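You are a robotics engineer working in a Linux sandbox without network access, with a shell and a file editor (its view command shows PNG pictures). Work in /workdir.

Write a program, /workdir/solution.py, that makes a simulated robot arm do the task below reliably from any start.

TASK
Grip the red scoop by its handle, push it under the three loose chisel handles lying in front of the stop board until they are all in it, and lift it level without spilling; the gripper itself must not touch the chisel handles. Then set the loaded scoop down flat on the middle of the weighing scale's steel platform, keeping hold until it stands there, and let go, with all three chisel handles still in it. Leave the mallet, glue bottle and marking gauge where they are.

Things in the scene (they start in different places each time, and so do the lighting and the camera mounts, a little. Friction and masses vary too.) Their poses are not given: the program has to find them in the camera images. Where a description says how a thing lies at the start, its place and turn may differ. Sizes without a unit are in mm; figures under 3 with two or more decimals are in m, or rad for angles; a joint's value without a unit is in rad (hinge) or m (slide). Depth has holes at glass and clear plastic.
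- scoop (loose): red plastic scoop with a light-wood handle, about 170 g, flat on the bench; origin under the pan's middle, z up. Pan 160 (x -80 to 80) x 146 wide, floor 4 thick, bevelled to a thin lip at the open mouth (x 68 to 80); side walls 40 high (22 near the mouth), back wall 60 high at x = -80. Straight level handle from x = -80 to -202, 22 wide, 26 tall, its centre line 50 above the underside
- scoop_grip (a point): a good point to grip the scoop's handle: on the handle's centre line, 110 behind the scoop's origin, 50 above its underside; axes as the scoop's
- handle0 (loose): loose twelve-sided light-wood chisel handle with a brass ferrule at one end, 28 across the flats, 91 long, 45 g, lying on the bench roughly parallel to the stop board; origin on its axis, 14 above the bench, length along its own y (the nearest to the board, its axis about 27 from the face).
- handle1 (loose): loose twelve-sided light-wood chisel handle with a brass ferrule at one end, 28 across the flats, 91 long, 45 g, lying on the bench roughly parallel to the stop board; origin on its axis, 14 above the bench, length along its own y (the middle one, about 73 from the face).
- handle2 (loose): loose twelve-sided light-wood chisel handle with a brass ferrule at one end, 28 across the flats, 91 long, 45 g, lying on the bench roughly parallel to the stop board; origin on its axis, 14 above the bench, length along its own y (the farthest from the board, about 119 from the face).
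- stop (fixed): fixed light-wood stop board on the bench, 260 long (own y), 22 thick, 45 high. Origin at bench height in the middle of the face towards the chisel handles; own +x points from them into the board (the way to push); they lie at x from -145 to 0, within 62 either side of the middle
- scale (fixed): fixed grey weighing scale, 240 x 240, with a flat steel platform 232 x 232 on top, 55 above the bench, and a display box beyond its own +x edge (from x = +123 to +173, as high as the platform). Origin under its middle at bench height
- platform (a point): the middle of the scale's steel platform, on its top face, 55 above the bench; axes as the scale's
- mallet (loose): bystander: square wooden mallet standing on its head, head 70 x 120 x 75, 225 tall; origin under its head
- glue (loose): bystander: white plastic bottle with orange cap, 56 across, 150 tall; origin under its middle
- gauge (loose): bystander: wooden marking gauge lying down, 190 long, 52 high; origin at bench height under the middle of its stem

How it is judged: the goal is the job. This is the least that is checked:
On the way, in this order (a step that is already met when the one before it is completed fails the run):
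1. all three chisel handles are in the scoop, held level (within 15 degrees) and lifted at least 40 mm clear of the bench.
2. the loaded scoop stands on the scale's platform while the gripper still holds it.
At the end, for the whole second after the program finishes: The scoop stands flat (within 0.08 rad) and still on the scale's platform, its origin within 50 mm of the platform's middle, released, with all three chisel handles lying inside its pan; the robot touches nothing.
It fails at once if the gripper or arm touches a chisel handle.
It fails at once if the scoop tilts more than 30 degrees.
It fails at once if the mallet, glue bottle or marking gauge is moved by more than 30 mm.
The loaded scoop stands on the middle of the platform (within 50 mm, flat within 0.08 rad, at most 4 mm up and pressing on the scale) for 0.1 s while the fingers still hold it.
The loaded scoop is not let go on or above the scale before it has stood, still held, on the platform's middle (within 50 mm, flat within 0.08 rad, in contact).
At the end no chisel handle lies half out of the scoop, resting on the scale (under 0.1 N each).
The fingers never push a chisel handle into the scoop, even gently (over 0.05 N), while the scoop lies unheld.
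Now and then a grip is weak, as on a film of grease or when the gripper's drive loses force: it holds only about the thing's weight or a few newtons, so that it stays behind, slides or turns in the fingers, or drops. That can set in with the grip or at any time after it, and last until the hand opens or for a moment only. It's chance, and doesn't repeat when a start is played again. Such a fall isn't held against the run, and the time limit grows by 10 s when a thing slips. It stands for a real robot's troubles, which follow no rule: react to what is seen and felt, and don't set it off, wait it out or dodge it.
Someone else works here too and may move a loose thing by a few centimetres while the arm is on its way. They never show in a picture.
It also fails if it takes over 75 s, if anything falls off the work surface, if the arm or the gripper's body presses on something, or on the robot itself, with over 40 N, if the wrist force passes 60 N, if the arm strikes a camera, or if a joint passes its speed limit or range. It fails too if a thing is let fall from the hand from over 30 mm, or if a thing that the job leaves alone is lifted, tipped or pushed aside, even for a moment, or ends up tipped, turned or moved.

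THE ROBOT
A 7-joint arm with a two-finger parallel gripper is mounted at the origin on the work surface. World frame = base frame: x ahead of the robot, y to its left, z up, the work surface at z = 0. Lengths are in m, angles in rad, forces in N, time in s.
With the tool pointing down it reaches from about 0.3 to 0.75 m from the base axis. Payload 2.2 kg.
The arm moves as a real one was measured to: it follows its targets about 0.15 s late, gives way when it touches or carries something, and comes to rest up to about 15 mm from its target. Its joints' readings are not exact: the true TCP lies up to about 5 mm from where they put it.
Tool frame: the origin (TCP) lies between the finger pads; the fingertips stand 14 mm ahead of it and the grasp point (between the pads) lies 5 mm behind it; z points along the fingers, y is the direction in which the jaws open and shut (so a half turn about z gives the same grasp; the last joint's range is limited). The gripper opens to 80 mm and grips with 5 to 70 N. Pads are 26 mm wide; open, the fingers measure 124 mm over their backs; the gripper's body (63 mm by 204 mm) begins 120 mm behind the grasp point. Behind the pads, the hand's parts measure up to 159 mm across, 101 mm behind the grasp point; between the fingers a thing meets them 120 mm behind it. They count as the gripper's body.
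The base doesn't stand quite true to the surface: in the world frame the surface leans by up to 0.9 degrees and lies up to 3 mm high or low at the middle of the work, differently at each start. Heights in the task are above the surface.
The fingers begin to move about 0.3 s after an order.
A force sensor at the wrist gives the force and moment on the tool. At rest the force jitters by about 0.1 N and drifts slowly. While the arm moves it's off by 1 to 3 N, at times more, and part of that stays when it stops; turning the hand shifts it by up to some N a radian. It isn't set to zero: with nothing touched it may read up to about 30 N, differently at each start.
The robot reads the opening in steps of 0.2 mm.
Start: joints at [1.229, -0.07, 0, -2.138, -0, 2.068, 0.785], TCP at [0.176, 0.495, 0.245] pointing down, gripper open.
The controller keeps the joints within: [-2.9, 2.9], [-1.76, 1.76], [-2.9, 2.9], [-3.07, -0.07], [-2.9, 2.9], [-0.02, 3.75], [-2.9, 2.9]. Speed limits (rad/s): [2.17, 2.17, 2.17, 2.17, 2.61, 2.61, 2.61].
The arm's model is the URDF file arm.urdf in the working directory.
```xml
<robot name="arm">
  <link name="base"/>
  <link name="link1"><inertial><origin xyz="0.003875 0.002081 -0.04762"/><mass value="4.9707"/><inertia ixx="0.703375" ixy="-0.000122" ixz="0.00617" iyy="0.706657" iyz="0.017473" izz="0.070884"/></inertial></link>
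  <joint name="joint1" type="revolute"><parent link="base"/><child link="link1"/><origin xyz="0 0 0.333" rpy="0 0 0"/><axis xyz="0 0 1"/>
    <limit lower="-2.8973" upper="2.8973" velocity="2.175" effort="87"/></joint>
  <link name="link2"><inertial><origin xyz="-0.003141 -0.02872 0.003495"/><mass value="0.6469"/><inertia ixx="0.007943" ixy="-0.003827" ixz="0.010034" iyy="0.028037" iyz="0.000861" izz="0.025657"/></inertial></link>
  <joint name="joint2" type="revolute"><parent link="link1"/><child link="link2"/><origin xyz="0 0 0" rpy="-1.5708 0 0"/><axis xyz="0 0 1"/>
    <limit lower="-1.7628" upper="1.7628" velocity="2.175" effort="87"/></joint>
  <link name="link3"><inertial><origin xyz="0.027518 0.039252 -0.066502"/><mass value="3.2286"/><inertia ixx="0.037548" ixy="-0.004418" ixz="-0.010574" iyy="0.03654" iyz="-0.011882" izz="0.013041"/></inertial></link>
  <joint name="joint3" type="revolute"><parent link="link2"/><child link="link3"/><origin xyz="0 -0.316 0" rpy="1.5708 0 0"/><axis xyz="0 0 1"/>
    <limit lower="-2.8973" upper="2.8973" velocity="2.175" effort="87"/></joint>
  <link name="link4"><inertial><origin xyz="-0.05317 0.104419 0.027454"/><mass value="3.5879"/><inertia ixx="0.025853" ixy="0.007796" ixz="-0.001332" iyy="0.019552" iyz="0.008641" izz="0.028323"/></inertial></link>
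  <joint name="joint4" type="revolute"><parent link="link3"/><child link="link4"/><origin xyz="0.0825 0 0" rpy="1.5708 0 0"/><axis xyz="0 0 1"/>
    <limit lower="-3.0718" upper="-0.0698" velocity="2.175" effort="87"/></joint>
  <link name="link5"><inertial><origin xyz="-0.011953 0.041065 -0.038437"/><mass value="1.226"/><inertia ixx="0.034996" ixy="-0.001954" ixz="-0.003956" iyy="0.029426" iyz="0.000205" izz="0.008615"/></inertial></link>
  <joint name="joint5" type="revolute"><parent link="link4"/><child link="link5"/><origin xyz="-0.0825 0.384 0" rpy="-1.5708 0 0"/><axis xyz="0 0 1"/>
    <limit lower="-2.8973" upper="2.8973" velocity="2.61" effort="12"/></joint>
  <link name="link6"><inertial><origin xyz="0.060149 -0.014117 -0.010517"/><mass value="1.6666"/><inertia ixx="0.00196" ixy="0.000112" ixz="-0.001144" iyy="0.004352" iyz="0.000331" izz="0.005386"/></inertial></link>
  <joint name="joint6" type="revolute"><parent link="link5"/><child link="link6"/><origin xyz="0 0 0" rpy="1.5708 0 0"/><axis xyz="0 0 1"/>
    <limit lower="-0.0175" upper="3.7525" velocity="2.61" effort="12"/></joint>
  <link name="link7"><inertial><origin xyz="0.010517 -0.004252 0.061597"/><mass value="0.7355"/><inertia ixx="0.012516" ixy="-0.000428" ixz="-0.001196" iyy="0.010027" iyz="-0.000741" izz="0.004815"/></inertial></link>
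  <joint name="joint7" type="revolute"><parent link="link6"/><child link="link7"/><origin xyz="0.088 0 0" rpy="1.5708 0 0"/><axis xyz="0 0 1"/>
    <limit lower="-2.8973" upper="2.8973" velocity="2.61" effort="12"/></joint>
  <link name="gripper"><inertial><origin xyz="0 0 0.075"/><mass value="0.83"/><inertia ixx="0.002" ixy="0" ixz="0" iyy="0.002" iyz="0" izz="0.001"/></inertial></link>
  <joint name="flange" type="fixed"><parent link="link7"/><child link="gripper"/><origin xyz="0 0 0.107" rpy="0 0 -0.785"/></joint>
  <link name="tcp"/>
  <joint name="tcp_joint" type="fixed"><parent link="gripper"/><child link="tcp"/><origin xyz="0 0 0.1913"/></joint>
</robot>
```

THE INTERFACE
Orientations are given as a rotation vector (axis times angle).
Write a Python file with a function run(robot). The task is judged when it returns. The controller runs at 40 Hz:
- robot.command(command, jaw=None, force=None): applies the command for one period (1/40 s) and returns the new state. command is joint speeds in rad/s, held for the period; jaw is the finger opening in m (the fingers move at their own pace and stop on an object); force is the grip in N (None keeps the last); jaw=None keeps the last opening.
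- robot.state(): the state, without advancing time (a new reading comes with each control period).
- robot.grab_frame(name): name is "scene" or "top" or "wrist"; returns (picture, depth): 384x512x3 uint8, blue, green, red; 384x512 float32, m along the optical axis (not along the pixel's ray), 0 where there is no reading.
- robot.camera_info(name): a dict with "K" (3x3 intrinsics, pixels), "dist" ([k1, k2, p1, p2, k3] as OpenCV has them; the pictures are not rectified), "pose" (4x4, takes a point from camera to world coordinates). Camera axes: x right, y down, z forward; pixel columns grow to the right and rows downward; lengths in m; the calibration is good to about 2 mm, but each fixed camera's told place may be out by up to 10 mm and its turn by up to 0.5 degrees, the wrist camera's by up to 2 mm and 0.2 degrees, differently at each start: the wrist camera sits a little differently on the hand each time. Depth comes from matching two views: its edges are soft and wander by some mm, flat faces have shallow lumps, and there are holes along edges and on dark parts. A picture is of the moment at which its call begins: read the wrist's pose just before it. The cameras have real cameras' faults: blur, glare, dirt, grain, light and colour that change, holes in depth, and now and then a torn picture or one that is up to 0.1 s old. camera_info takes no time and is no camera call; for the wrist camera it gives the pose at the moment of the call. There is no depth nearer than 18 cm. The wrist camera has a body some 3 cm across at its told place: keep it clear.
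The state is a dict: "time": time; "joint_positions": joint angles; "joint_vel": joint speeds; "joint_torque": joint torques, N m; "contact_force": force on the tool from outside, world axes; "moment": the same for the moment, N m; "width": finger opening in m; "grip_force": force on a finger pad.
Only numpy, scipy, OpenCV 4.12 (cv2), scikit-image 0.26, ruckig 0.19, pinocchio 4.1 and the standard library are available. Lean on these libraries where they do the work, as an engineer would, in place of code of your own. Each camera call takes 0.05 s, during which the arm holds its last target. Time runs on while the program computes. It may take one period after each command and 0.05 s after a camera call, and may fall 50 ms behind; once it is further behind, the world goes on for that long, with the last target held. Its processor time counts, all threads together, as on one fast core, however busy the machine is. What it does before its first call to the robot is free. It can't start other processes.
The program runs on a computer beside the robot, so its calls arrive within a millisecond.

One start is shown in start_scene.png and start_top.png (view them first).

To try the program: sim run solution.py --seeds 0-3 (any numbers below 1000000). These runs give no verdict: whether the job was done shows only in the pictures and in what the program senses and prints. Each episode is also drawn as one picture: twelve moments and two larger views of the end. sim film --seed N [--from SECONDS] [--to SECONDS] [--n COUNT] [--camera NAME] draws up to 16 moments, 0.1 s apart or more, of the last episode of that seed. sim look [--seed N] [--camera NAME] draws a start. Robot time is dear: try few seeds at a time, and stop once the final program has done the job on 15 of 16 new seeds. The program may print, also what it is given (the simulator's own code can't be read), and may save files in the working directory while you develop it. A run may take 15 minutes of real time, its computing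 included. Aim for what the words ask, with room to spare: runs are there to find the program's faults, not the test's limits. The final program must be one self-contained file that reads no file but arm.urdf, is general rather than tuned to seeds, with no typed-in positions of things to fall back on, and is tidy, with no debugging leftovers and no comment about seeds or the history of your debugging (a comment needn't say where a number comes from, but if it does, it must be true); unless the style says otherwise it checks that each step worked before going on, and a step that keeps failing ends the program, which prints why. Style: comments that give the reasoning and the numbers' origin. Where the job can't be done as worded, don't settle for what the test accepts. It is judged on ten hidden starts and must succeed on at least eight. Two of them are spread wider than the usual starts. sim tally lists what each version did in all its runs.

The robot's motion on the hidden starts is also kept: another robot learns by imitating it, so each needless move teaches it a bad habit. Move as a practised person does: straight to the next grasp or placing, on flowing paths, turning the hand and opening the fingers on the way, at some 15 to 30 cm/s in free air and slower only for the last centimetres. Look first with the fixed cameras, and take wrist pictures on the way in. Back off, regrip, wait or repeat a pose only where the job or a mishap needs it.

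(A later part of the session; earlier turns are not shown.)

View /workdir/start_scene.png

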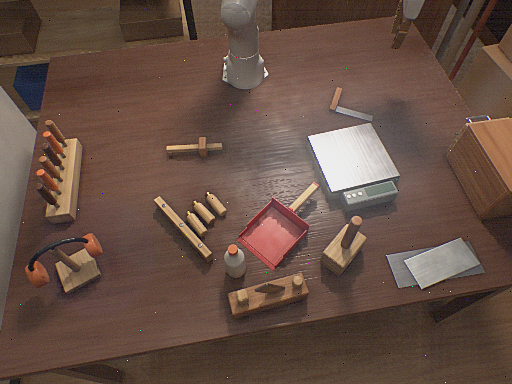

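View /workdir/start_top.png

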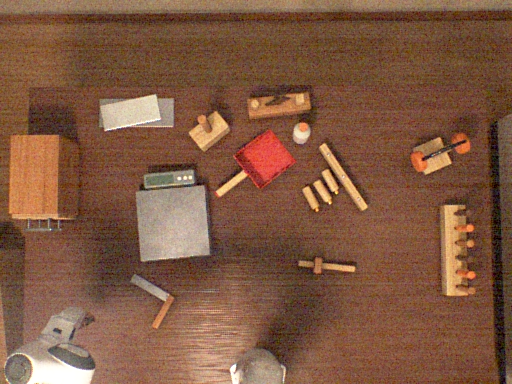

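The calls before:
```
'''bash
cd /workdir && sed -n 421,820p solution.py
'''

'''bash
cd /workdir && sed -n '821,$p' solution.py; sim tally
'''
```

```text
        pose, share = fit_scoop(view, start, reaches, (0, 1, 2, 3, 4), fingers, handle=False)
        if share > most:
            best, most = pose, share
        if most > 0.8:
            break
    return best


# ---------------------------------------------------------------- motion

PERIOD = 1 / 40


class Stroke:
    """A displacement with a smooth rise and fall of speed; `bulge` bends it in the middle."""

    def __init__(self, start, duration, delta, ramp=np.inf, bulge=0.0):
        self.start, self.duration, self.end = start, duration, start + duration
        self.delta, self.ramp, self.bulge = np.asarray(delta, float), min(ramp, duration / 2), bulge

    def at(self, time):
        def run_up(u):  # the distance covered under a smoothstep rise of speed
            v = np.clip(u, 0, 1)
            return v ** 3 - v ** 4 / 2 + np.maximum(u - 1, 0)

        t, fall = np.asarray(time)[..., None] - self.start, self.duration - self.ramp
        s = self.ramp * (run_up(t / self.ramp) - run_up((t - fall) / self.ramp)) / fall
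        s = np.where(t >= self.duration, 1.0, s)
        return s * self.delta + 4 * s * (1 - s) * self.bulge


def travel(start, delta, speed, ramp, bulge=0.0):
    """A stroke that peaks at `speed`; a turn counts as the way of a point 0.25 m from its axis."""
    way = max(np.linalg.norm(delta[:3]) + np.linalg.norm(bulge), 0.25 * abs(delta[3]))
    return Stroke(start, max(way / speed + ramp, 1.5 * ramp), delta, ramp, bulge)


def along(pose, strokes, times):
    return pose + sum(stroke.at(times) for stroke in strokes)


class Arm:
    """Leads a frame carried by the hand (the grasp point, or the scoop's lip) along strokes."""

    # The arm is soft and its joints stick, which leaves errors of 1-2 degrees. This model of its
    # controller and friction was matched to logged motions, and the gains were set on the model,
    # well short of where it rings; the light wrist joints can take more gain than the others.
    LAG, DEAD_TIME = 0.15, 0.065
    TOOL_STIFFNESS, JOINT_STIFFNESS = np.diag([750.0, 750, 750, 15, 15, 15]), np.diag([40.0, 30, 50, 25, 35, 25, 10])
    TOOL_DAMPING, JOINT_DAMPING = np.diag([37.0, 37, 37, 2, 2, 2]), np.diag([4.0, 6, 5, 5, 3, 2, 1])
    FRICTION = np.array([1.0, 1.5, 0.75, 0.68, 0.95, 0.88, 0.37])
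    P_GAIN = np.array([0.3] * 4 + [0.6] * 3)
    I_GAIN = np.array([2.5] * 4 + [4.0] * 3)

    def __init__(self, robot, model):
        self.robot, self.model, self.data = robot, model, model.createData()
        self.tcp, self.flange = model.getFrameId("tcp"), model.getFrameId("gripper")
        self.state = robot.state()
        self.q = np.array(self.state["joint_positions"])  # the joints that the strokes ask for
        self.target = self.q.copy()  # the same with the corrections, as sent to the controller
        self.speed, self.integral, self.ahead = np.zeros(7), np.zeros(7), np.zeros(7)
        self.history = deque([(self.state["time"], self.q)], maxlen=16)
        self.bench, self.carried = np.eye(4), OPEN_HAND  # bench in base frame; carried in tool frame
        self.origin, self.strokes, self.clock = vector(self.tool(self.q) @ self.carried), [], 0.0
        self.stamp = self.state["time"]
        self.jaw, self.force = None, None

    def tool(self, q):
        pin.framesForwardKinematics(self.model, self.data, q)
        return self.data.oMf[self.tcp].homogeneous.copy()

    def jacobian(self, q, frame):
        return pin.computeFrameJacobian(self.model, self.data, q, frame, pin.LOCAL_WORLD_ALIGNED).copy()

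    def hand(self):
        """Where the tool is measured to be, over the bench."""
        return np.linalg.inv(self.bench) @ self.tool(self.state["joint_positions"])

    def measured(self):
        return vector(self.hand() @ self.carried)

    def reference(self):
        return along(self.origin, self.strokes, self.clock)

    def goal(self):
        return self.origin + sum(stroke.delta for stroke in self.strokes)

    def remaining(self):
        return max([stroke.end for stroke in self.strokes], default=0.0) - self.clock

    def add(self, *strokes):
        """Add strokes whose times count from now."""
        for stroke in strokes:
            stroke.start, stroke.end = stroke.start + self.clock, stroke.end + self.clock
        self.strokes += strokes

    def head_for(self, pose, duration, delay=0.0):
        """Add the stroke that makes the motion end at this pose."""
        self.add(Stroke(delay, duration, pose - self.goal()))

    def halt(self, duration):
        """Drop what is planned and run out smoothly from the present speed."""
        here = self.reference()
        speed = (along(self.origin, self.strokes, self.clock + PERIOD) - here) / PERIOD
        run_out = Stroke(self.clock - duration, 2 * duration, speed * duration)
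        self.origin, self.strokes = here - run_out.at(self.clock), [run_out]

    def rebase(self, bench=None, carried=None):
        """Take up a new estimate of the bench or of the carried frame without moving the hand.
        Returns by how much the poses have changed."""
        before = self.reference()
        tool = self.bench @ matrix(before) @ np.linalg.inv(self.carried)
        self.bench = self.bench if bench is None else bench
        self.carried = self.carried if carried is None else carried
        change = vector(np.linalg.inv(self.bench) @ tool @ self.carried) - before
        change[3] = wrap(change[3])
        self.origin = self.origin + change
        return change

    def solve(self, pose):
        """Joints for a pose, by damped least squares from the last solution. The third joint is used
        sparingly, which keeps the elbow up; it swings out when the last joint nears its limit."""
        goal = self.bench @ matrix(pose) @ np.linalg.inv(self.carried)
        q, use = self.q.copy(), np.array([1, 1, 0.3, 1, 1, 1, 1])
        for step in range(3):
            T, J = self.tool(q), self.jacobian(q, self.tcp)
            inverse = (J * use).T @ np.linalg.inv((J * use) @ J.T + 1e-4 * np.eye(6))
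            q += inverse @ np.r_[goal[:3, 3] - T[:3, 3], pin.log3(goal[:3, :3] @ T[:3, :3].T)]
            if step == 0:
                wish = -25 * np.eye(7)[6] * np.clip(q[6] - np.clip(q[6], -2.55, 2.55), -0.2, 0.2)
                q += (wish - inverse @ J @ wish) * PERIOD
        return q

    def tick(self, lead=0.0):
        """One control period. The strokes run on through a camera call but wait out a longer gap."""
        self.state = self.robot.state()
        stamp = self.state["time"] + PERIOD + lead
        elapsed = float(np.clip(stamp - self.stamp, PERIOD, 3 * PERIOD))
        self.clock, self.stamp = self.clock + elapsed, stamp
        self.origin = self.origin + sum(s.delta for s in self.strokes if s.end <= self.clock)
        self.strokes = [s for s in self.strokes if s.end > self.clock]
        q = np.clip(self.solve(self.reference()), self.model.lowerPositionLimit + 0.08, self.model.upperPositionLimit - 0.08)
        speed = (q - self.q) / elapsed
        acceleration, self.speed, self.q = (speed - self.speed) / elapsed, speed, q
        self.history.append((stamp - elapsed, self.history[-1][1]))
        self.history.append((stamp, q))

        # The arm is compared with where it was asked to be one lag ago.
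        times, past = (np.array(column) for column in zip(*self.history))
        actual = self.state["joint_positions"]
        error = np.array([np.interp(self.state["time"] - self.LAG, times, joint) for joint in past.T]) - actual
        self.integral = np.clip(self.integral + self.I_GAIN * error * elapsed, -0.08, 0.08)

        # Leading the target by what inertia, damping and friction will take gives every joint the
        # same lag, so that the hand keeps to its path.
        J = self.jacobian(q, self.flange)
        torque = (pin.crba(self.model, self.data, q) @ acceleration + self.FRICTION * np.tanh(speed / 0.02)
                  + (J.T @ self.TOOL_DAMPING @ J + self.JOINT_DAMPING) @ speed)
        ahead = np.linalg.solve(J.T @ self.TOOL_STIFFNESS @ J + self.JOINT_STIFFNESS, torque)
        self.ahead += 0.5 * (ahead - (self.LAG - self.DEAD_TIME) * speed - self.ahead)
        wanted = np.clip(q + self.ahead + self.P_GAIN * error + self.integral,
                         self.model.lowerPositionLimit + 0.02, self.model.upperPositionLimit - 0.02)
        command = (wanted - self.target) / PERIOD
        command /= max(1.0, np.max(abs(command) / self.model.velocityLimit) / 0.8)
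        self.target += command * PERIOD
        self.state = self.robot.command(command, self.jaw, self.force)


# The grasp point, 5 mm behind the TCP, with the scoop's axes (z up, x towards the wrist camera).
OPEN_HAND = matrix([0.0, 0.0, -0.005, 0.0, 0.0, np.pi])


# ---------------------------------------------------------------- keeping clear

def undersides(xs, ys, z, radius):
    return [(x, y, z, radius) for x in xs for y in ys]


# Discs (x, y, z, radius) that cover the undersides of the hand and the scoop, from the grasp point:
# fingers, the parts behind the pads, the gripper's body and the wrist camera; the pan and handle.
HAND_DISCS = np.array(undersides([0], [-0.025, 0.025], -0.019, 0.016) + undersides([0], [-0.035, 0.035], 0.04, 0.02)
                      + undersides([0], [-0.055, 0, 0.055], 0.101, 0.027)
                      + undersides([0], [-0.072, 0.072], 0.120, 0.036) + undersides([0.073], [0], 0.145, 0.03))
SCOOP_DISCS = np.array(undersides(np.linspace(0.034, 0.186, 7), [-0.069, 0.069], -0.05, 0.005)
                       + undersides([0.034, 0.186], [-0.035, 0, 0.035], -0.05, 0.005)
                       + undersides([-0.082, -0.05, -0.02], [0], -0.013, 0.012))
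LOADED_DISCS = np.vstack([HAND_DISCS, SCOOP_DISCS]) - [0.19, 0, -0.05, 0]  # from the lip
# The hand with open fingers, as a box in the tool's frame, to blank it in pictures.
HAND_BOX = box((-0.05, 0.10), (-0.11, 0.11), (-0.30, 0.014))


def cells(points):
    index = np.rint((points[..., :2] - [MAP_X[0], MAP_Y[0]]) / CELL).astype(int)
    return np.clip(index[..., 0], 0, len(MAP_X) - 1), np.clip(index[..., 1], 0, len(MAP_Y) - 1)


def standing_things(view, blank, lowest):
    """Points on what stands on the bench, without the arm and the `blank` bodies."""
    points, valid = view.points()
    points[..., 2] = view.heights()
    return points[valid & (points[..., 2] > lowest) & (view.arm() == 0) & (view.cover(blank, 3) == 0)]


def height_map(points):
    heights = np.zeros((len(MAP_X), len(MAP_Y)), np.float32)
    np.maximum.at(heights, cells(points), points[:, 2].astype(np.float32))
    return heights


class Clearance:
    """For each height, the level distance to the nearest thing that reaches up to it."""

    LOWEST, STEP, HEADROOM = 0.012, 0.006, 0.010

    def __init__(self, things):
        levels = np.arange(self.LOWEST, max(things.max(), self.LOWEST) + 2 * self.STEP, self.STEP)
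        self.distance = np.array([cv2.distanceTransform((things <= level).astype(np.uint8), cv2.DIST_L2, 3)
                                  for level in levels]) * CELL

    def gaps(self, poses, discs):
        """The least gap at each pose."""
        c, s = np.cos(poses[:, 3:4]), np.sin(poses[:, 3:4])
        x, y, z, radius = discs.T
        pitch = poses[:, 4:5]
        x, z = x * np.cos(pitch) + z * np.sin(pitch), z * np.cos(pitch) - x * np.sin(pitch)
        xy = np.stack([poses[:, 0:1] + c * x - s * y, poses[:, 1:2] + s * x + c * y], -1)
        level = (poses[:, 2:3] + z - self.HEADROOM - self.LOWEST) / self.STEP
        level = np.clip(level, 0, len(self.distance) - 1).astype(int)
        return (self.distance[(level, *cells(xy))] - radius).min(1)

    def cost(self, poses, discs, wanted):
        """In metres of detour worth taking: 5 mm less than the wanted gap is worth about 1 cm, 20 mm 16 cm."""
        short = np.maximum(wanted - self.gaps(poses, discs), 0)
        return 300 * short.max() ** 2 + 300 * np.mean(short ** 2)


def strain(poses, lever):
    """Cost of reaching too far, or of winding up the last joint, with the hand `lever` behind the poses."""
    x, y = poses[:, 0] - lever * np.cos(poses[:, 3]), poses[:, 1] - lever * np.sin(poses[:, 3])
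    last_joint = np.pi / 4 + np.arctan2(y, x) - poses[:, 3]
    return 300 * max(np.hypot(x, y).max() - 0.74, 0) ** 2 + 3 * max(abs(last_joint).max() - 2.65, 0) ** 2


# Ways to bend a route: not at all, or by 3, 6 or 10 cm in eight directions.
BULGES = [flat()] + [flat(r * np.cos(a), r * np.sin(a)) for r in (0.03, 0.06, 0.10) for a in np.arange(8) * np.pi / 4]


def best_route(start, options, build, risk):
    """The strokes with the least effort plus risk, of options given as (effort, arguments of `build`).
    They are tried in order of effort, so in open space the first one settles it."""
    best, least = None, np.inf
    for effort, *arguments in sorted(options, key=lambda option: option[0]):
        if effort >= least - 0.003:
            break
        strokes = build(*arguments)
        cost = effort + risk(along(start, strokes, np.linspace(0.1, max(s.end for s in strokes), 28)))
        if cost < least:
            best, least = strokes, cost
    return best


# ---------------------------------------------------------------- the job

LEVEL = np.array([1, 1, 0, 1, 1, 1])  # all of a pose but its height
HOVER = 0.075  # above the grip point: the fingertips then clear the scoop's handle by 43 mm
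OPENING = 0.062  # 20 mm to spare on each side of the scoop's handle
EMPTY = 0.012  # fingers nearer together than this have lost the 22 mm handle
GRIP_FORCE = 70.0  # the load hangs far ahead of the pads, which must hold its moment by friction
# Pushing, the lip is 3 degrees down and aimed 4 mm into the bench. The pads give way like a
# spring, so it stays down with a few newtons while the heel stays clear.
DIP, PRESS = np.radians(3.0), 0.004
# The last chisel handle gets only 2 mm past the bevel, and a twelve-sided handle starts to roll at
# 15 degrees. So the scoop is rocked back a little more than that while it is still down at the
# bench (at this lip height its own handle clears the bench by 11 mm). It is then lifted and carried
# nearly level, with just enough tilt left that a handle which rebounds cannot roll to the mouth.
ROCK, ROCK_HEIGHT, CRADLE = np.radians(-19.0), 0.068, np.radians(-8.0)
# A sound grip lets the scoop creep by about 1 degree when empty, and was seen to allow up to 5 when
# loaded. A weak one leaves the lip on the bench: 6 degrees at the least lift, 13 or more when loaded.
EMPTY_CREEP, LOADED_CREEP = np.radians(3.5), np.radians(9.0)
CARRY_HEIGHT = SCALE_HEIGHT + 0.018 - 2 * PAN_HALF_LENGTH * np.sin(CRADLE)  # the heel 18 mm above the platform
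# All the room that the scoop may take up if it was nudged after the last picture.
NUDGED_SCOOP = box((-0.23, 0.11), (-0.10, 0.10), (0.0, 0.063))


def push_strokes(entry, finish):
    """Brisk to 16 mm short of the board, squaring up on the way, then slow to 12 mm past where it is thought to be."""
    delta, forward = finish - entry, flat(np.cos(finish[3]), np.sin(finish[3]))
    slow = min(0.016, delta[:2] @ forward[:2])
    brisk = travel(0.1, delta * [1, 1, 0, 0, 0, 0] - slow * forward, 0.12, 0.4)
    return [brisk, Stroke(0.1, brisk.duration, flat(yaw=delta[3])),
            Stroke(0.1 + 0.35 * brisk.duration, 0.65 * brisk.duration, delta * [0, 0, 1, 0, 1, 1]),
            travel(brisk.end - 0.4, (slow + 0.012) * forward, 0.028, 0.4)]


class Job:
    def __init__(self, robot, model):
        self.robot = robot
        self.cameras = {name: robot.camera_info(name) for name in ("top", "scene", "wrist")}
        self.rays = {name: pixel_rays(info) for name, info in self.cameras.items()}
        self.arm = Arm(robot, model)
        self.forces, self.moments = deque(maxlen=40), deque(maxlen=20)
        self.calibrated = False  # the fixed cameras have been tied to the hand
        self.held = False  # the fingers are shut on the scoop
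        self.watching = False  # signs of a slip interrupt the job
        self.dropped = False  # the scoop has fallen, so it may not lie flat
        self.pushing_began = False  # chisel handles may have left their places
        self.pushed = False  # the lip has been pushed up to the board
        self.seated = False  # the chisel handles have been rocked to the back of the pan
        self.slipped_over_scale = False

    # ------------------------------------------------------------ time and senses

    def step(self, lead=0.0):
        self.arm.tick(lead)
        state, hand = self.arm.state, self.arm.hand()
        self.forces.append(np.array(state["contact_force"]))
        # The scoop's moment about the jaws' axis. It is taken about the point, 137 mm below the
        # sensor, where in a logged carry the hand's own inertia cancelled.
        self.moments.append((np.cross(0.137 * hand[:3, 2], state["contact_force"]) - state["moment"]) @ hand[:3, 1])
        if self.watching and (state["width"] < EMPTY or state["grip_force"] < 0.3 * GRIP_FORCE):
            raise Slip("the grip went weak or empty")

    def force(self, samples=3):
        return np.mean(list(self.forces)[-samples:], axis=0)

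    def wait(self, duration):
        end = self.arm.clock + duration
        while self.arm.clock < end:
            self.step()

    def run_out(self, remaining=0.0):
        self.wait(self.arm.remaining() - remaining)

    def look(self, name):
        if self.arm.strokes:  # the target stands still during the call, so it is sent to the gap's middle
            self.step(lead=PERIOD)
        self.arm.state = self.robot.state()
        info = self.cameras[name]
        if name == "wrist":
            info = dict(info, pose=np.linalg.inv(self.arm.bench) @ self.robot.camera_info(name)["pose"])
        return View(*self.robot.grab_frame(name), info, self.rays[name])

    def own_bodies(self):
        scoop = self.arm.hand() @ self.arm.carried @ np.linalg.inv(LIP) if self.held else matrix(self.scoop)
        return [apply(self.arm.hand(), HAND_BOX)] + [apply(scoop, hull) for hull in SCOOP_HULLS]

    # ------------------------------------------------------------ finding things

    def survey(self):
        """Find everything with the top camera or, if glare blinds that, with the scene camera."""
        views = {}
        for name in ("top", "scene"):
            for _ in range(3):
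                view = self.look(name)
                bench = view.bench()
                if bench is not None:
                    break
            else:
                raise Failure(f"the {name} camera does not show the bench")
            view.pose = self.cameras[name]["pose"] = np.linalg.inv(bench) @ view.pose
            views[name] = view
            if name == "top":
                self.arm.rebase(bench=bench)
        for tries, name in enumerate(("top", "top", "top", "scene", "scene")):
            view = views[name] = self.look(name) if tries else views[name]
            heights = rectify(view, view.heights(), 0.05)
            self.scoop, self.scale, self.board = find_scoop(view, heights), find_scale(heights), find_board(view, heights)
            # The handles are said to lie within 145 mm of the board and 62 mm of its middle.
            self.chisels = [] if self.board is None else find_chisels(view, self.board, 0.17, 0.085)
            found = {"scoop": self.scoop is not None, "scale": self.scale is not None,
                     "stop board": self.board is not None, "three chisel handles": 2.3 < how_many(self.chisels) < 3.8}
            if all(found.values()):
                break
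        else:
            raise Failure("could not find the " + ", the ".join(what for what in found if not found[what]))
        self.main_camera = name

        # The scene camera keeps the scoop in sight under the hand, so it can tell later whether it
        # has been moved. Both fixed cameras are shifted to agree with the one that found things.
        seen, share = fit_scoop(views["scene"], self.scoop, (0.035, 0.012, 0.006, 0.004), handle=False)
        self.first_scoop, self.scene_error = self.scoop, flat()
        if share > 0.4:
            self.cameras["scene"]["pose"][:2, 3] -= (seen - self.scoop)[:2]
            self.scene_error = flat(yaw=seen[3] - self.scoop[3])
        top = views["top"]
        if name == "scene":
            scale = find_scale(rectify(top, top.heights(), 0.05))
            if scale is not None:
                top.pose[:2, 3] -= (scale - self.scale)[:2]
        loose = [apply(matrix(self.board), patch) for patch in self.chisels]
        self.things = standing_things(top, self.own_bodies() + loose + [apply(matrix(self.board), BOARD_BOX)], 0.016)
        self.map_things()

    def map_things(self):
        # Depth noise would make the platform seem taller than it is known to be.
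        points = self.things.copy()
        on_scale = (abs(apply(np.linalg.inv(matrix(self.scale)), points)[:, :2]) < SCALE_HALF + 0.015).all(1)
        points[on_scale & (points[:, 2] < 0.08), 2] = SCALE_HEIGHT - 0.001
        self.things_map = height_map(points)
        self.clear = Clearance(self.things_map)
```

```text

    def low_things(self):
        """The board and the loose handles, apart from the rest because the lip has to go close to them."""
        board = lattice(np.arange(0.002, BOARD_THICKNESS, 0.003),
                        np.arange(-BOARD_HALF_LENGTH, BOARD_HALF_LENGTH, 0.003), BOARD_HEIGHT).reshape(-1, 3)
        tops = [patch * [1, 1, 0] + [0, 0, 2 * CHISEL_RADIUS] for patch in self.chisels]
        return Clearance(height_map(apply(matrix(self.board), np.vstack([board] + tops))))

    def calibrate(self):
        """Tie the fixed cameras, which may be 2 cm out, to the hand, by the scoop that both have seen."""
        self.scoop = self.stood(self.scoop)
        seen, share = fit_scoop(self.look("scene"), self.scoop, (0.04, 0.015, 0.006, 0.004), handle=False)
        seen = seen - self.scene_error if share > 0.4 else self.first_scoop
        self.calibrated = True
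        if np.linalg.norm((self.scoop - seen)[:2]) > 0.035:
            return
        seen[3] = self.scoop[3] - np.clip(self.scoop[3] - seen[3], -0.03, 0.03)  # more is a bad fit
        C = matrix(self.scoop) @ np.linalg.inv(matrix(seen))
        for name in ("top", "scene"):
            self.cameras[name]["pose"] = C @ self.cameras[name]["pose"]
        self.board, self.scale = vector(C @ matrix(self.board)), vector(C @ matrix(self.scale))
        self.things = apply(C, self.things)

    def look_for_chisels(self, name=None):
        """Bring the list of loose chisel handles up to date. Before the first push they can only have
        been nudged, so a look that finds fewer has some hidden from it and is ignored."""
        view = self.look(name or self.main_camera)
        behind, aside = (0.70, 0.24) if self.pushing_began else (0.22, 0.12)
        found = find_chisels(view, self.board, behind, aside, view.arm() | view.cover(self.own_bodies(), 1), self.things_map)
        if self.pushing_began or abs(how_many(found) - how_many(self.chisels)) < 0.4:
            self.chisels = found
        return view

    def support(self, pose):
        """The height of what a scoop at this pose would stand on."""
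        offset = (np.linalg.inv(matrix(self.scale)) @ matrix(pose))[:2, 3]
        return SCALE_HEIGHT if abs(offset).max() < SCALE_HALF + 0.02 else 0.0

    def stood(self, pose):
        return flat(pose[0], pose[1], self.support(pose), pose[3])

    def stands(self, pose):
        """Flat on the bench or the platform, within what a wrist picture can tell."""
        return abs(pose[2] - self.support(pose)) < 0.006 and abs(pose[4:]).max() < 0.045

    # ------------------------------------------------------------ taking the scoop

    def grasp_pose(self):
        return vector(matrix(self.scoop) @ GRIP)

    def track_scoop(self, reaches, steer=True):
        """Refit the scoop in a wrist picture and bend the motion to it.
        Returns how far its grip point was off (a turn counts at 5 cm), or infinity if it is not seen."""
        arm, view = self.arm, self.look("wrist")
        bench = None if self.calibrated else view.bench()
        if bench is not None and abs(vector(bench)[4:]).max() < 0.025:
            view.pose = np.linalg.inv(bench) @ view.pose
            change = arm.rebase(bench=arm.bench @ bench)
            if steer:
                arm.add(Stroke(0.0, 0.5, -change))
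        pose, share = fit_scoop(view, self.scoop, reaches, hidden=view.fingers())
        if self.dropped:  # it may have come to rest leaning on the scale or on a chisel handle
            leaning = fit_tilted_scoop(view, matrix(pose))
            if leaning is not None and leaning[2] - PAN_HALF_LENGTH * abs(np.sin(leaning[4])) > -0.006:
                pose, share = self.stood(leaning) if self.stands(leaning) else leaning, 1.0
        if share < 0.45:
            return np.inf
        before, self.scoop = self.grasp_pose(), pose
        change = self.grasp_pose() - before
        off = np.linalg.norm(change[:3]) + 0.05 * abs(change[3:]).max()
        if steer:
            arm.add(Stroke(0.0, 0.45 + 5 * off, change))
        return off

    def refind_scoop(self):
        """Look for the scoop from afar. It is the only red thing, so it is taken wherever it is."""
        for name in ("scene", "top"):
            view = self.look(name)
            pose = find_scoop(view, rectify(view, view.heights(), 0.05), self.support)
            if pose is not None:
                self.scoop = pose
                return

    def reach(self):
        """Bring the open fingers down around the scoop's handle in one curve, steered by wrist pictures."""
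        arm = self.arm
        start = arm.goal()
        delta = self.grasp_pose() + flat(z=HOVER) - start

        def route(bulge):
            if delta[2] > 0.01:  # after a mishap the fingers may first have to come clear of things
                return [Stroke(0.0, 0.8, flat(z=delta[2])), travel(0.4, delta * LEVEL, 0.28, 0.7, bulge)]
            across = travel(0.0, delta * LEVEL, 0.28, 0.7, bulge)
            return [across, Stroke(0.3 * across.duration, 0.7 * across.duration + 0.1, flat(z=delta[2]))]

        arm.jaw = OPENING
        arm.add(*best_route(start, [(np.linalg.norm(bulge), bulge) for bulge in BULGES], route,
                            lambda way: self.clear.cost(way, HAND_DISCS, 0.05)))
        self.run_out(0.85)
        self.track_scoop((0.06, 0.025, 0.008))
        for tries in range(8):
            self.wait(0.3)
            off = self.track_scoop((0.06, 0.02, 0.006))
            if np.isinf(off) and tries % 2:
                self.refind_scoop()
                arm.add(travel(0.0, self.grasp_pose() + flat(z=HOVER) - arm.goal(), 0.15, 0.4))
                self.run_out(0.2)
            # Once two pictures agree, the fingers may go down.
            if off < 0.012 and self.descend():
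                return
        raise Failure("the fingers could not be brought around the scoop's handle")

    def descend(self):
        """The last centimetres. False if the fingertips landed on something and have been raised again."""
        arm = self.arm
        arm.head_for(self.grasp_pose(), 1.2)
        self.wait(0.35)
        # The tips are still above the handle here, so a late nudge only has to delay them a little.
        if 0.012 < self.track_scoop((0.05, 0.015, 0.005)) < np.inf:
            arm.halt(0.15)
            arm.add(Stroke(0.0, 0.65, (self.grasp_pose() - arm.goal()) * LEVEL))
            arm.head_for(self.grasp_pose(), 1.0, delay=0.25)
        free = self.force(12)
        while arm.remaining() > 0.15:
            self.step()
            if (self.force(2) - free)[2] > 9:
                arm.halt(0.05)
                if arm.measured()[2] < self.grasp_pose()[2] + 0.012:  # deep enough to hold
                    arm.head_for(arm.goal() * LEVEL + flat(z=arm.measured()[2] + 0.002), 0.3)
                    return True
                arm.head_for(self.grasp_pose() + flat(z=HOVER), 0.8)
                self.run_out(0.3)
                return False
        return True

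    def grip(self):
        """Shut the fingers and measure the scoop in them. True if they hold its handle."""
        arm = self.arm
        arm.jaw, arm.force = 0.0, GRIP_FORCE
        # The time that the fingers take serves to see whether someone has moved anything.
        self.wait(0.3)
        view = self.look_for_chisels()
        if self.main_camera == "top":
            known = self.own_bodies() + [apply(matrix(self.board), BOARD_BOX), apply(matrix(self.scoop), NUDGED_SCOOP)]
            self.things = np.vstack([self.things, standing_things(view, known, 0.045)])
        for _ in range(40):
            self.step()
            if arm.state["grip_force"] > 0.8 * GRIP_FORCE:
                break
        # The handle is 22 mm wide and the pads squeeze in by a millimetre or so each.
        if arm.state["grip_force"] < 0.8 * GRIP_FORCE or not 0.014 < arm.state["width"] < 0.028:
            return False
        arm.rebase(carried=np.linalg.inv(arm.hand()) @ matrix(self.scoop) @ LIP)
        count = self.check_hold()
        if count is None:
            return False
        self.scoop = self.held_pose()
        if not self.calibrated:
            self.calibrate()
        self.map_things()
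        self.held = self.watching = True
        self.dropped, self.seated = False, self.seated and count > 2.5
        return True

    def held_pose(self):
        return vector(matrix(self.arm.measured()) @ np.linalg.inv(LIP))

    def let_go(self):
        arm = self.arm
        self.held = self.watching = False
        arm.jaw = OPENING
        arm.rebase(carried=OPEN_HAND)
        for _ in range(60):
            self.step()
            if arm.state["width"] > 0.036:
                return
        raise Failure("the fingers do not open")

    def around_handle(self):
        """Whether the open fingers are still on either side of the scoop's handle, as after a slip."""
        hand = (np.linalg.inv(matrix(self.grasp_pose())) @ matrix(self.arm.goal()))[:3, 3]
        return abs(hand[0]) < 0.09 and abs(hand[1]) < 0.012 and hand[2] < 0.035

    def take(self):
        arm = self.arm
        for _ in range(3):
            if self.around_handle() and self.track_scoop((0.04, 0.015, 0.005), steer=False) < 0.05 and self.around_handle():
                change = self.grasp_pose() - arm.goal()
                arm.add(Stroke(0.0, 0.45 + 8 * np.linalg.norm(change[:3]) + abs(change[4]), change))
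                self.run_out(0.3)
            else:
                self.reach()
            if self.grip():
                return
            print("The fingers did not get a firm hold of the handle; trying again.")
            self.let_go()
        raise Failure("three grips in a row did not hold")

    def check_hold(self, creep=LOADED_CREEP):
        """Measure the scoop in the hand with a wrist picture. A turn of up to `creep` is made up for;
        more is a slip. Returns the number of chisel handles in the back of the pan, None if unseen."""
        arm = self.arm
        for _ in range(2):  # a torn picture gets a second chance
            view = self.look("wrist")
            view.pose = LIP @ np.linalg.inv(arm.hand() @ arm.carried) @ view.pose
            pose = fit_tilted_scoop(view, np.eye(4))
            if pose is not None:
                break
        else:
            if self.watching:
                raise Slip("the scoop is not seen in the hand")
            return None
        slid, turned = np.linalg.norm(apply(matrix(pose), GRIP_POINT) - GRIP_POINT), abs(pose[3:]).max()
        if self.watching and (slid > 0.008 or turned > creep):
            raise Slip(f"the scoop slid {1000 * slid:.0f} mm and turned {np.degrees(turned):.0f} degrees")
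        change = arm.rebase(carried=arm.carried @ np.linalg.inv(LIP) @ matrix(pose) @ LIP)
        if arm.strokes:
            arm.add(Stroke(0.0, 0.5 + 2 * abs(change[4]), -change))
        return count_in_pan(view, matrix(pose))

    # ------------------------------------------------------------ scooping

    def push_line(self, turn, dip):
        """Lip poses at the start and the end of a push that starts with this turn and dip."""
        B = matrix(self.board)
        if self.chisels:
            # All of them as a rule; after a spill, as many as fit the mouth side by side.
            groups = [np.vstack(group) for n in (3, 2, 1) for group in itertools.combinations(self.chisels, n)]
            points = max(groups, key=lambda group: (np.ptp(group[:, 1]) < 0.134, len(group)))
            middle = (points[:, 1].min() + points[:, 1].max()) / 2
            back = (points[:, 0] + (points[:, 1] - middle) * np.tan(turn)).min() - 0.018
        else:  # a push that was interrupted goes on from where the lip is
            back, middle = apply(np.linalg.inv(B), self.arm.goal()[:3])[:2]
            back = min(back, -0.005)
        backed = BOARD_HALF_LENGTH - CHISEL_LENGTH / 2  # farther out a handle would miss the board
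        return (vector(B @ matrix(flat(back, middle, -PRESS, turn, dip))),
                vector(B @ matrix(flat(0.0, np.clip(middle, -backed, backed), -PRESS, 0.0, DIP))))

    def entry_angles(self):
        """Square to the board, unless coming in at an angle keeps the hand clear of a bystander,
        or a steeper dip lifts the end of the scoop's handle over the scale."""
        def cost(angles):
            entry, finish = self.push_line(*angles)
            strokes = push_strokes(entry, finish)
            way = along(entry, strokes, np.linspace(0.0, strokes[0].end, 16))
            return (self.clear.cost(way, LOADED_DISCS, 0.025) + strain(way, 0.19)
                    + 0.2 * abs(angles[0]) + 0.15 * angles[1])

        return min(itertools.product(np.radians([0, 5, -5, 10, -10, 15, -15, 20, -20]), (DIP, np.radians(8))), key=cost)

    def swing(self):
        """Take the scoop in a low arc to just behind the chisel handles. Returns the push's end pose."""
        arm, angles = self.arm, self.entry_angles()
        start, (entry, finish) = arm.goal(), self.push_line(*angles)
        delta = entry - start
        if np.linalg.norm(delta[:3]) < 0.03 and abs(delta[3]) < 0.15:
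            arm.add(Stroke(0.0, 0.6, delta))
            return finish

        def route(height, bulge):
            up = Stroke(0.0, 0.45 + 6 * abs(height - start[2]), flat(z=height - start[2]))
            over = travel(0.45 * up.duration, delta * LEVEL, 0.2, 0.55, bulge)
            return [up, over, Stroke(over.end - 0.3 - 2 * height, 0.6 + 7 * height, flat(z=entry[2] - height))]

        # High enough to leave the bench, to pass over the chisel handles, or over the scale.
        low = self.low_things()
        options = [(height + 0.7 * np.linalg.norm(bulge), height, bulge)
                   for height in (0.02, 0.046, 0.075) for bulge in BULGES]
        strokes = best_route(start, options, route, lambda way: self.clear.cost(way, LOADED_DISCS, 0.03)
                             + 4 * low.cost(way, LOADED_DISCS, 0.008) + strain(way, 0.19))
        arm.add(*strokes)
        if strokes[2].start - arm.clock > 1.2:
            self.wait(0.7)
            self.check_hold(EMPTY_CREEP)
        self.wait(strokes[2].start - arm.clock - 0.15)
        planned = self.chisels
        self.look_for_chisels()
        if how_many(self.chisels) < how_many(planned) - 0.4:
            self.chisels = planned
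        again, finish_again = self.push_line(*angles)
        if np.linalg.norm((again - entry)[:2]) > 0.005:
            arm.add(Stroke(0.0, 0.5 + 4 * np.linalg.norm((again - entry)[:2]), again - entry))
            finish = finish_again
        self.wait(0.2)
        self.check_hold(EMPTY_CREEP)
        return finish

    def push(self):
        """Slide the lip under the chisel handles until it is felt to meet the board."""
        arm = self.arm
        self.pushed = self.seated = False
        finish = self.swing()
        self.run_out(0.2)
        free = self.force(10)
        self.pushing_began = True
        forward = flat(np.cos(finish[3]), np.sin(finish[3]))
        arm.add(*push_strokes(arm.goal(), finish))
        end = arm.clock + arm.remaining() + 0.4
        while arm.clock < end:
            self.step()
            force, short = self.force(2) - free, (finish - arm.measured())[:2] @ forward[:2]
            # Wedging a handle up takes about 3 N, so the nearer the board, the less it takes to stop.
            if -force[:2] @ forward[:2] > np.interp(short, (0.005, 0.022), (5.5, 20.0)):
                break
            if force[2] > 18:
                raise Slip("the scoop pressed hard on the bench")
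        arm.halt(0.1)
        # Rubbing up the board would twist the scoop in the pads. So the push is taken off, with the
        # 2 mm that the pads gave, and the 3 mm that the lip runs ahead while the scoop is rocked.
        arm.add(Stroke(0.0, 0.3, forward * ((arm.measured() - arm.goal())[:2] @ forward[:2] - 0.002)),
                Stroke(0.1, 0.5, -0.003 * forward))
        self.chisels = []
        # The board's place is known to within a centimetre; a handle that jams stops the lip 2 cm short.
        if short > 0.017:
            self.check_hold()
            arm.add(Stroke(0.0, 0.8, -0.04 * forward))
            self.run_out()
            self.look_for_chisels()
            raise Missed(f"the push jammed {1000 * short:.0f} mm short of the board")
        self.pushed = True

    def rock(self):
        """Raise the lip along the board's face, so that the handles roll to the back of the pan."""
        arm = self.arm
        here = arm.goal()
        lift = self.support(self.held_pose()) + ROCK_HEIGHT

        # Rocking leans the hand back. Beside a bystander it may have to rise more; and where leaning
        # would wind up the last joint, the turn towards the scale starts early, clear of the board.
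        def route(extra, turn):
            back = PAN_HALF_WIDTH * np.sin(turn)
            return [Stroke(0.0, 1.1, flat(here[0], here[1], lift + extra, here[3], ROCK) - here),
                    Stroke(0.25, 0.85, flat(-back * np.cos(here[3]), -back * np.sin(here[3]), 0.0, turn))]

        options = [(extra + 0.05 * turn, extra, turn) for extra in (0.0, 0.01, 0.02) for turn in (0.0, 0.1, 0.2, 0.3, 0.4)]
        arm.add(*best_route(here, options, route, lambda way: self.clear.cost(way, LOADED_DISCS, 0.02)
                            + 3 * max(arm.solve(way[-1])[6] - 2.7, 0) ** 2))
        self.wait(0.8)
        pushed, self.pushed = self.pushed, False  # after a slip here, handles may be half out again
        self.check_hold()
        self.pushed = pushed
        self.run_out(0.15)
        self.seated = True

    # ------------------------------------------------------------ delivering

    def check_load(self, settle=0.0):
        """If fewer than three show in the pan, look on the bench, after `settle` seconds more of
        motion to uncover it. One that is on neither lies farther forward in the pan."""
        count = self.check_hold()
        if count is not None and count < 2.5:
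            self.wait(settle)
            for name in ("top", "scene"):
                self.look_for_chisels(name)
                if self.chisels:
                    raise Missed("a chisel handle lies on the bench")

    def carry_on(self, remaining):
        """Run the strokes, and look whenever the load's moment drops suddenly (it is about 0.25 N m)."""
        self.moments.clear()
        while self.arm.remaining() > remaining:
            self.step()
            moments = list(self.moments)
            if len(moments) > 10 and np.mean(moments[:-6]) - np.mean(moments[-4:]) > 0.17:
                self.check_hold()
                self.moments.clear()

    def carry(self):
        """Lift the scoop level and take it over the middle of the platform."""
        arm = self.arm
        start = arm.goal()
        # The scoop may stand any way round, so the hand turns about as the arm swings.
        swing = np.arctan2(self.scale[1], self.scale[0]) - np.arctan2(start[1], start[0])

        def route(turn, bulge):
            place = vector(matrix(flat(*self.scale[:2], 0.0, start[3] + turn)) @ LIP)
            up = Stroke(0.0, 1.1, (flat(z=CARRY_HEIGHT, pitch=CRADLE) - start) * [0, 0, 1, 0, 1, 1])
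            return [up, travel(0.3, (place - start) * [1, 1, 0, 1, 0, 0], 0.25, 0.8, bulge)]

        options = [(0.03 * abs(part - 0.6) + 0.7 * np.linalg.norm(bulge), part * swing, bulge)
                   for part in (0.0, 0.3, 0.6, 0.9, 1.3, 1.8) for bulge in BULGES]
        arm.add(*best_route(start, options, route,
                            lambda way: self.clear.cost(way, LOADED_DISCS, 0.035) + strain(way, 0.19)))
        if arm.remaining() > 2.2:
            self.wait(0.8)
            self.check_load(settle=0.6)
        self.carry_on(0.75)
        self.check_load()

    def lower(self, spot, delay):
        """Level the scoop and lower its lip to `spot`, until what is there takes its weight."""
        arm = self.arm
        free, goal, height = self.force(30), arm.goal(), spot[2]
        above = flat(spot[0], spot[1], min(goal[2], height + 0.005), spot[3])
        arm.head_for(above, 0.6 + 12 * abs(goal[2] - above[2]) + abs(goal[4]), delay)
        arm.add(travel(arm.remaining() - 0.3, flat(z=-0.012), 0.02, 0.3))
        end = arm.clock + arm.remaining() + 0.2
        while arm.clock < end and arm.state["width"] > EMPTY:
            self.step()
            # The loaded scoop weighs 3 N. Higher up, only a plain collision stops the hand.
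            if (self.force() - free)[2] > (3.0 if arm.measured()[2] < height + 0.005 else 15.0):
                break
        arm.halt(0.1)
        arm.add(Stroke(0.0, 0.25, flat(z=arm.measured()[2] - 0.001 - arm.goal()[2])))
        self.run_out()

    def place(self):
        """Stand the scoop on the platform, and let go only once it is seen to stand there."""
        arm = self.arm
        self.watching = False  # from here on a slip can only drop it the last bit onto the platform
        for _ in range(2):
            self.lower(arm.goal() * LEVEL + flat(z=SCALE_HEIGHT), max(arm.remaining() - 0.5, 0.0))
            if arm.state["width"] < EMPTY or self.check_hold() is None:
                raise Slip("the scoop slid out of the fingers")
            self.scoop = self.held_pose()
            if np.linalg.norm((self.scale - self.scoop)[:2]) > 0.035:  # the task allows 50 mm
                raise Slip("the scoop did not follow the hand to the platform's middle")
            if self.stands(self.scoop):
                break
        else:
            raise Failure("the scoop does not come to stand flat on the platform")
        self.let_go()
        arm.head_for(arm.goal() * [1, 1, 1, 1, 0, 0] + flat(z=HOVER), 0.9)
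        self.run_out()
        self.wait(0.15)

    def report(self):
        view = self.look("wrist")
        pose, share = fit_scoop(view, self.stood(self.scoop), (0.02, 0.006), hidden=view.fingers())
        count, off = count_in_pan(view, matrix(pose)), 1000 * np.linalg.norm((pose - self.scale)[:2])
        if share > 0.45 and count > 2.5:
            print(f"Done: the scoop stands {off:.0f} mm from the platform's middle with three chisel handles in it.")
        else:
            print(f"The scoop is on the scale, but the last picture confirms only {count:.1f} chisel handles in it.")

    # ------------------------------------------------------------ mishaps

    def holds_something(self):
        """Whether the fingers come to rest on something, or shut on nothing."""
        for _ in range(10):
            width = self.arm.state["width"]
            self.wait(0.1)
            if self.arm.state["width"] < EMPTY:
                return False
            if abs(self.arm.state["width"] - width) < 0.001 and self.arm.state["grip_force"] > 0.5:
                break
        return True

    def recover(self):
        """After a slip: stop, see where the scoop is, stand it down if it still hangs, and open the hand."""
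        arm = self.arm
        self.watching = False
        arm.halt(0.3)
        self.run_out()
        seen = self.holds_something() and self.check_hold() is not None
        self.scoop = self.held_pose()
        if seen or self.holds_something():
            self.look_for_chisels()
            over_scale = np.linalg.norm((self.scoop - self.scale)[:2]) < 0.2
            if seen and over_scale and self.seated and not self.chisels and not self.slipped_over_scale:
                # A loaded scoop is not to be let go over the scale, so it gets one chance to go on.
                self.slipped_over_scale = True
                return
            if not (seen and self.stands(self.scoop)):
                self.set_aside()
                seen = self.holds_something() and self.check_hold() is not None
                self.scoop = self.held_pose()
        self.dropped = not (seen and self.stands(self.scoop))
        self.scoop = self.stood(self.scoop)
        self.let_go()
        if not seen:
            self.refind_scoop()

    def set_aside(self):
        """Stand the scoop on the nearest free patch of bench. The hand stays upright, and the bench
        levels the scoop: that takes only some 4 N at the lip even if the grip is sound again."""
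        arm, low = self.arm, self.low_things()
        lip = arm.goal()
        grasp_point = (np.linalg.inv(arm.carried) @ OPEN_HAND)[:3, 3]
        arm.rebase(carried=OPEN_HAND @ matrix(flat(*-grasp_point)))
        level = lip * [1, 1, 0, 1, 0, 0]
        shifts = itertools.product(np.arange(-0.06, 0.36, 0.02), np.arange(-0.12, 0.13, 0.03))
        spots = np.array([vector(matrix(level) @ matrix(flat(x, y))) for x, y in shifts])
        cost = np.linalg.norm(spots - level, axis=1) + 20 * np.maximum(0.015 - self.clear.gaps(spots, LOADED_DISCS), 0)
        if lip[2] > 0.01:  # a lip that is already down cannot land on anything
            cost += 20 * np.maximum(0.003 - low.gaps(spots, LOADED_DISCS), 0)
        spot = spots[cost.argmin()]
        if np.linalg.norm(spot - level) > 0.015:
            arm.add(travel(0.0, spot - level, 0.15, 0.4))
        self.lower(spot, max(arm.remaining() - 0.3, 0.0))

    def work(self):
        self.survey()
        for _ in range(6):
            try:
                if not self.held:
                    self.take()
                if self.chisels or not self.pushed:
                    self.push()
                if not self.seated:
                    self.rock()
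                if np.linalg.norm((self.held_pose() - self.scale)[:2]) > 0.025:
                    self.carry()
                self.place()
                return self.report()
            except Slip as why:
                print(f"Slip: {why}.")
                self.recover()
            except Missed as why:
                print(f"Scooping again: {why}.")
                self.arm.halt(0.4)
        raise Failure("the scoop kept slipping or missing chisel handles")


def run(robot):
    try:
        Job(robot, pin.buildModelFromUrdf("arm.urdf")).work()
    except Failure as why:
        print(f"Stopped: {why}.")
versions 1-3: 13 runs
version 4, dev.py: 1 runs, on seeds 3; peak wrist force 6 N, highest fall 0 mm, largest shift of a thing to be left alone 0 mm
version 5, dev.py: 2 runs, on seeds 0-1; peak wrist force 11 N, highest fall 1 mm, largest shift of a thing to be left alone 0 mm
version 6, dev.py: 5 runs, on seeds 7-11; peak wrist force 14 N, highest fall 3 mm, largest shift of a thing to be left alone 0 mm
version 7, devf.py: 1 runs, on seeds 10; peak wrist force 14 N, highest fall 36 mm, largest shift of a thing to be left alone 0 mm
version 8, devf.py: 1 runs, on seeds 8; peak wrist force 9 N, highest fall 15 mm, largest shift of a thing to be left alone 0 mm
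version 9, devf.py: 1 runs, on seeds 2; peak wrist force 9 N, highest fall 52 mm, largest shift of a thing to be left alone 0 mm
version 10, devf.py: 1 runs, on seeds 4; peak wrist force 9 N, highest fall 14 mm, largest shift of a thing to be left alone 0 mm
version 11, devf.py: 1 runs, on seeds 6; peak wrist force 9 N, highest fall 3 mm, largest shift of a thing to be left alone 0 mm
version 12, devf.py: 1 runs, on seeds 5; peak wrist force 9 N, highest fall 8 mm, largest shift of a thing to be left alone 0 mm
version 13, devf.py: 1 runs, on seeds 12; peak wrist force 13 N, highest fall 14 mm, largest shift of a thing to be left alone 0 mm
version 14, devf.py: 1 runs, on seeds 13; peak wrist force 22 N, highest fall 22 mm, largest shift of a thing to be left alone 0 mm
version 15, dev.py: 4 runs, on seeds 14-17; peak wrist force 11 N, highest fall 2 mm, largest shift of a thing to be left alone 0 mm
The program as it stands hasn't run.
```

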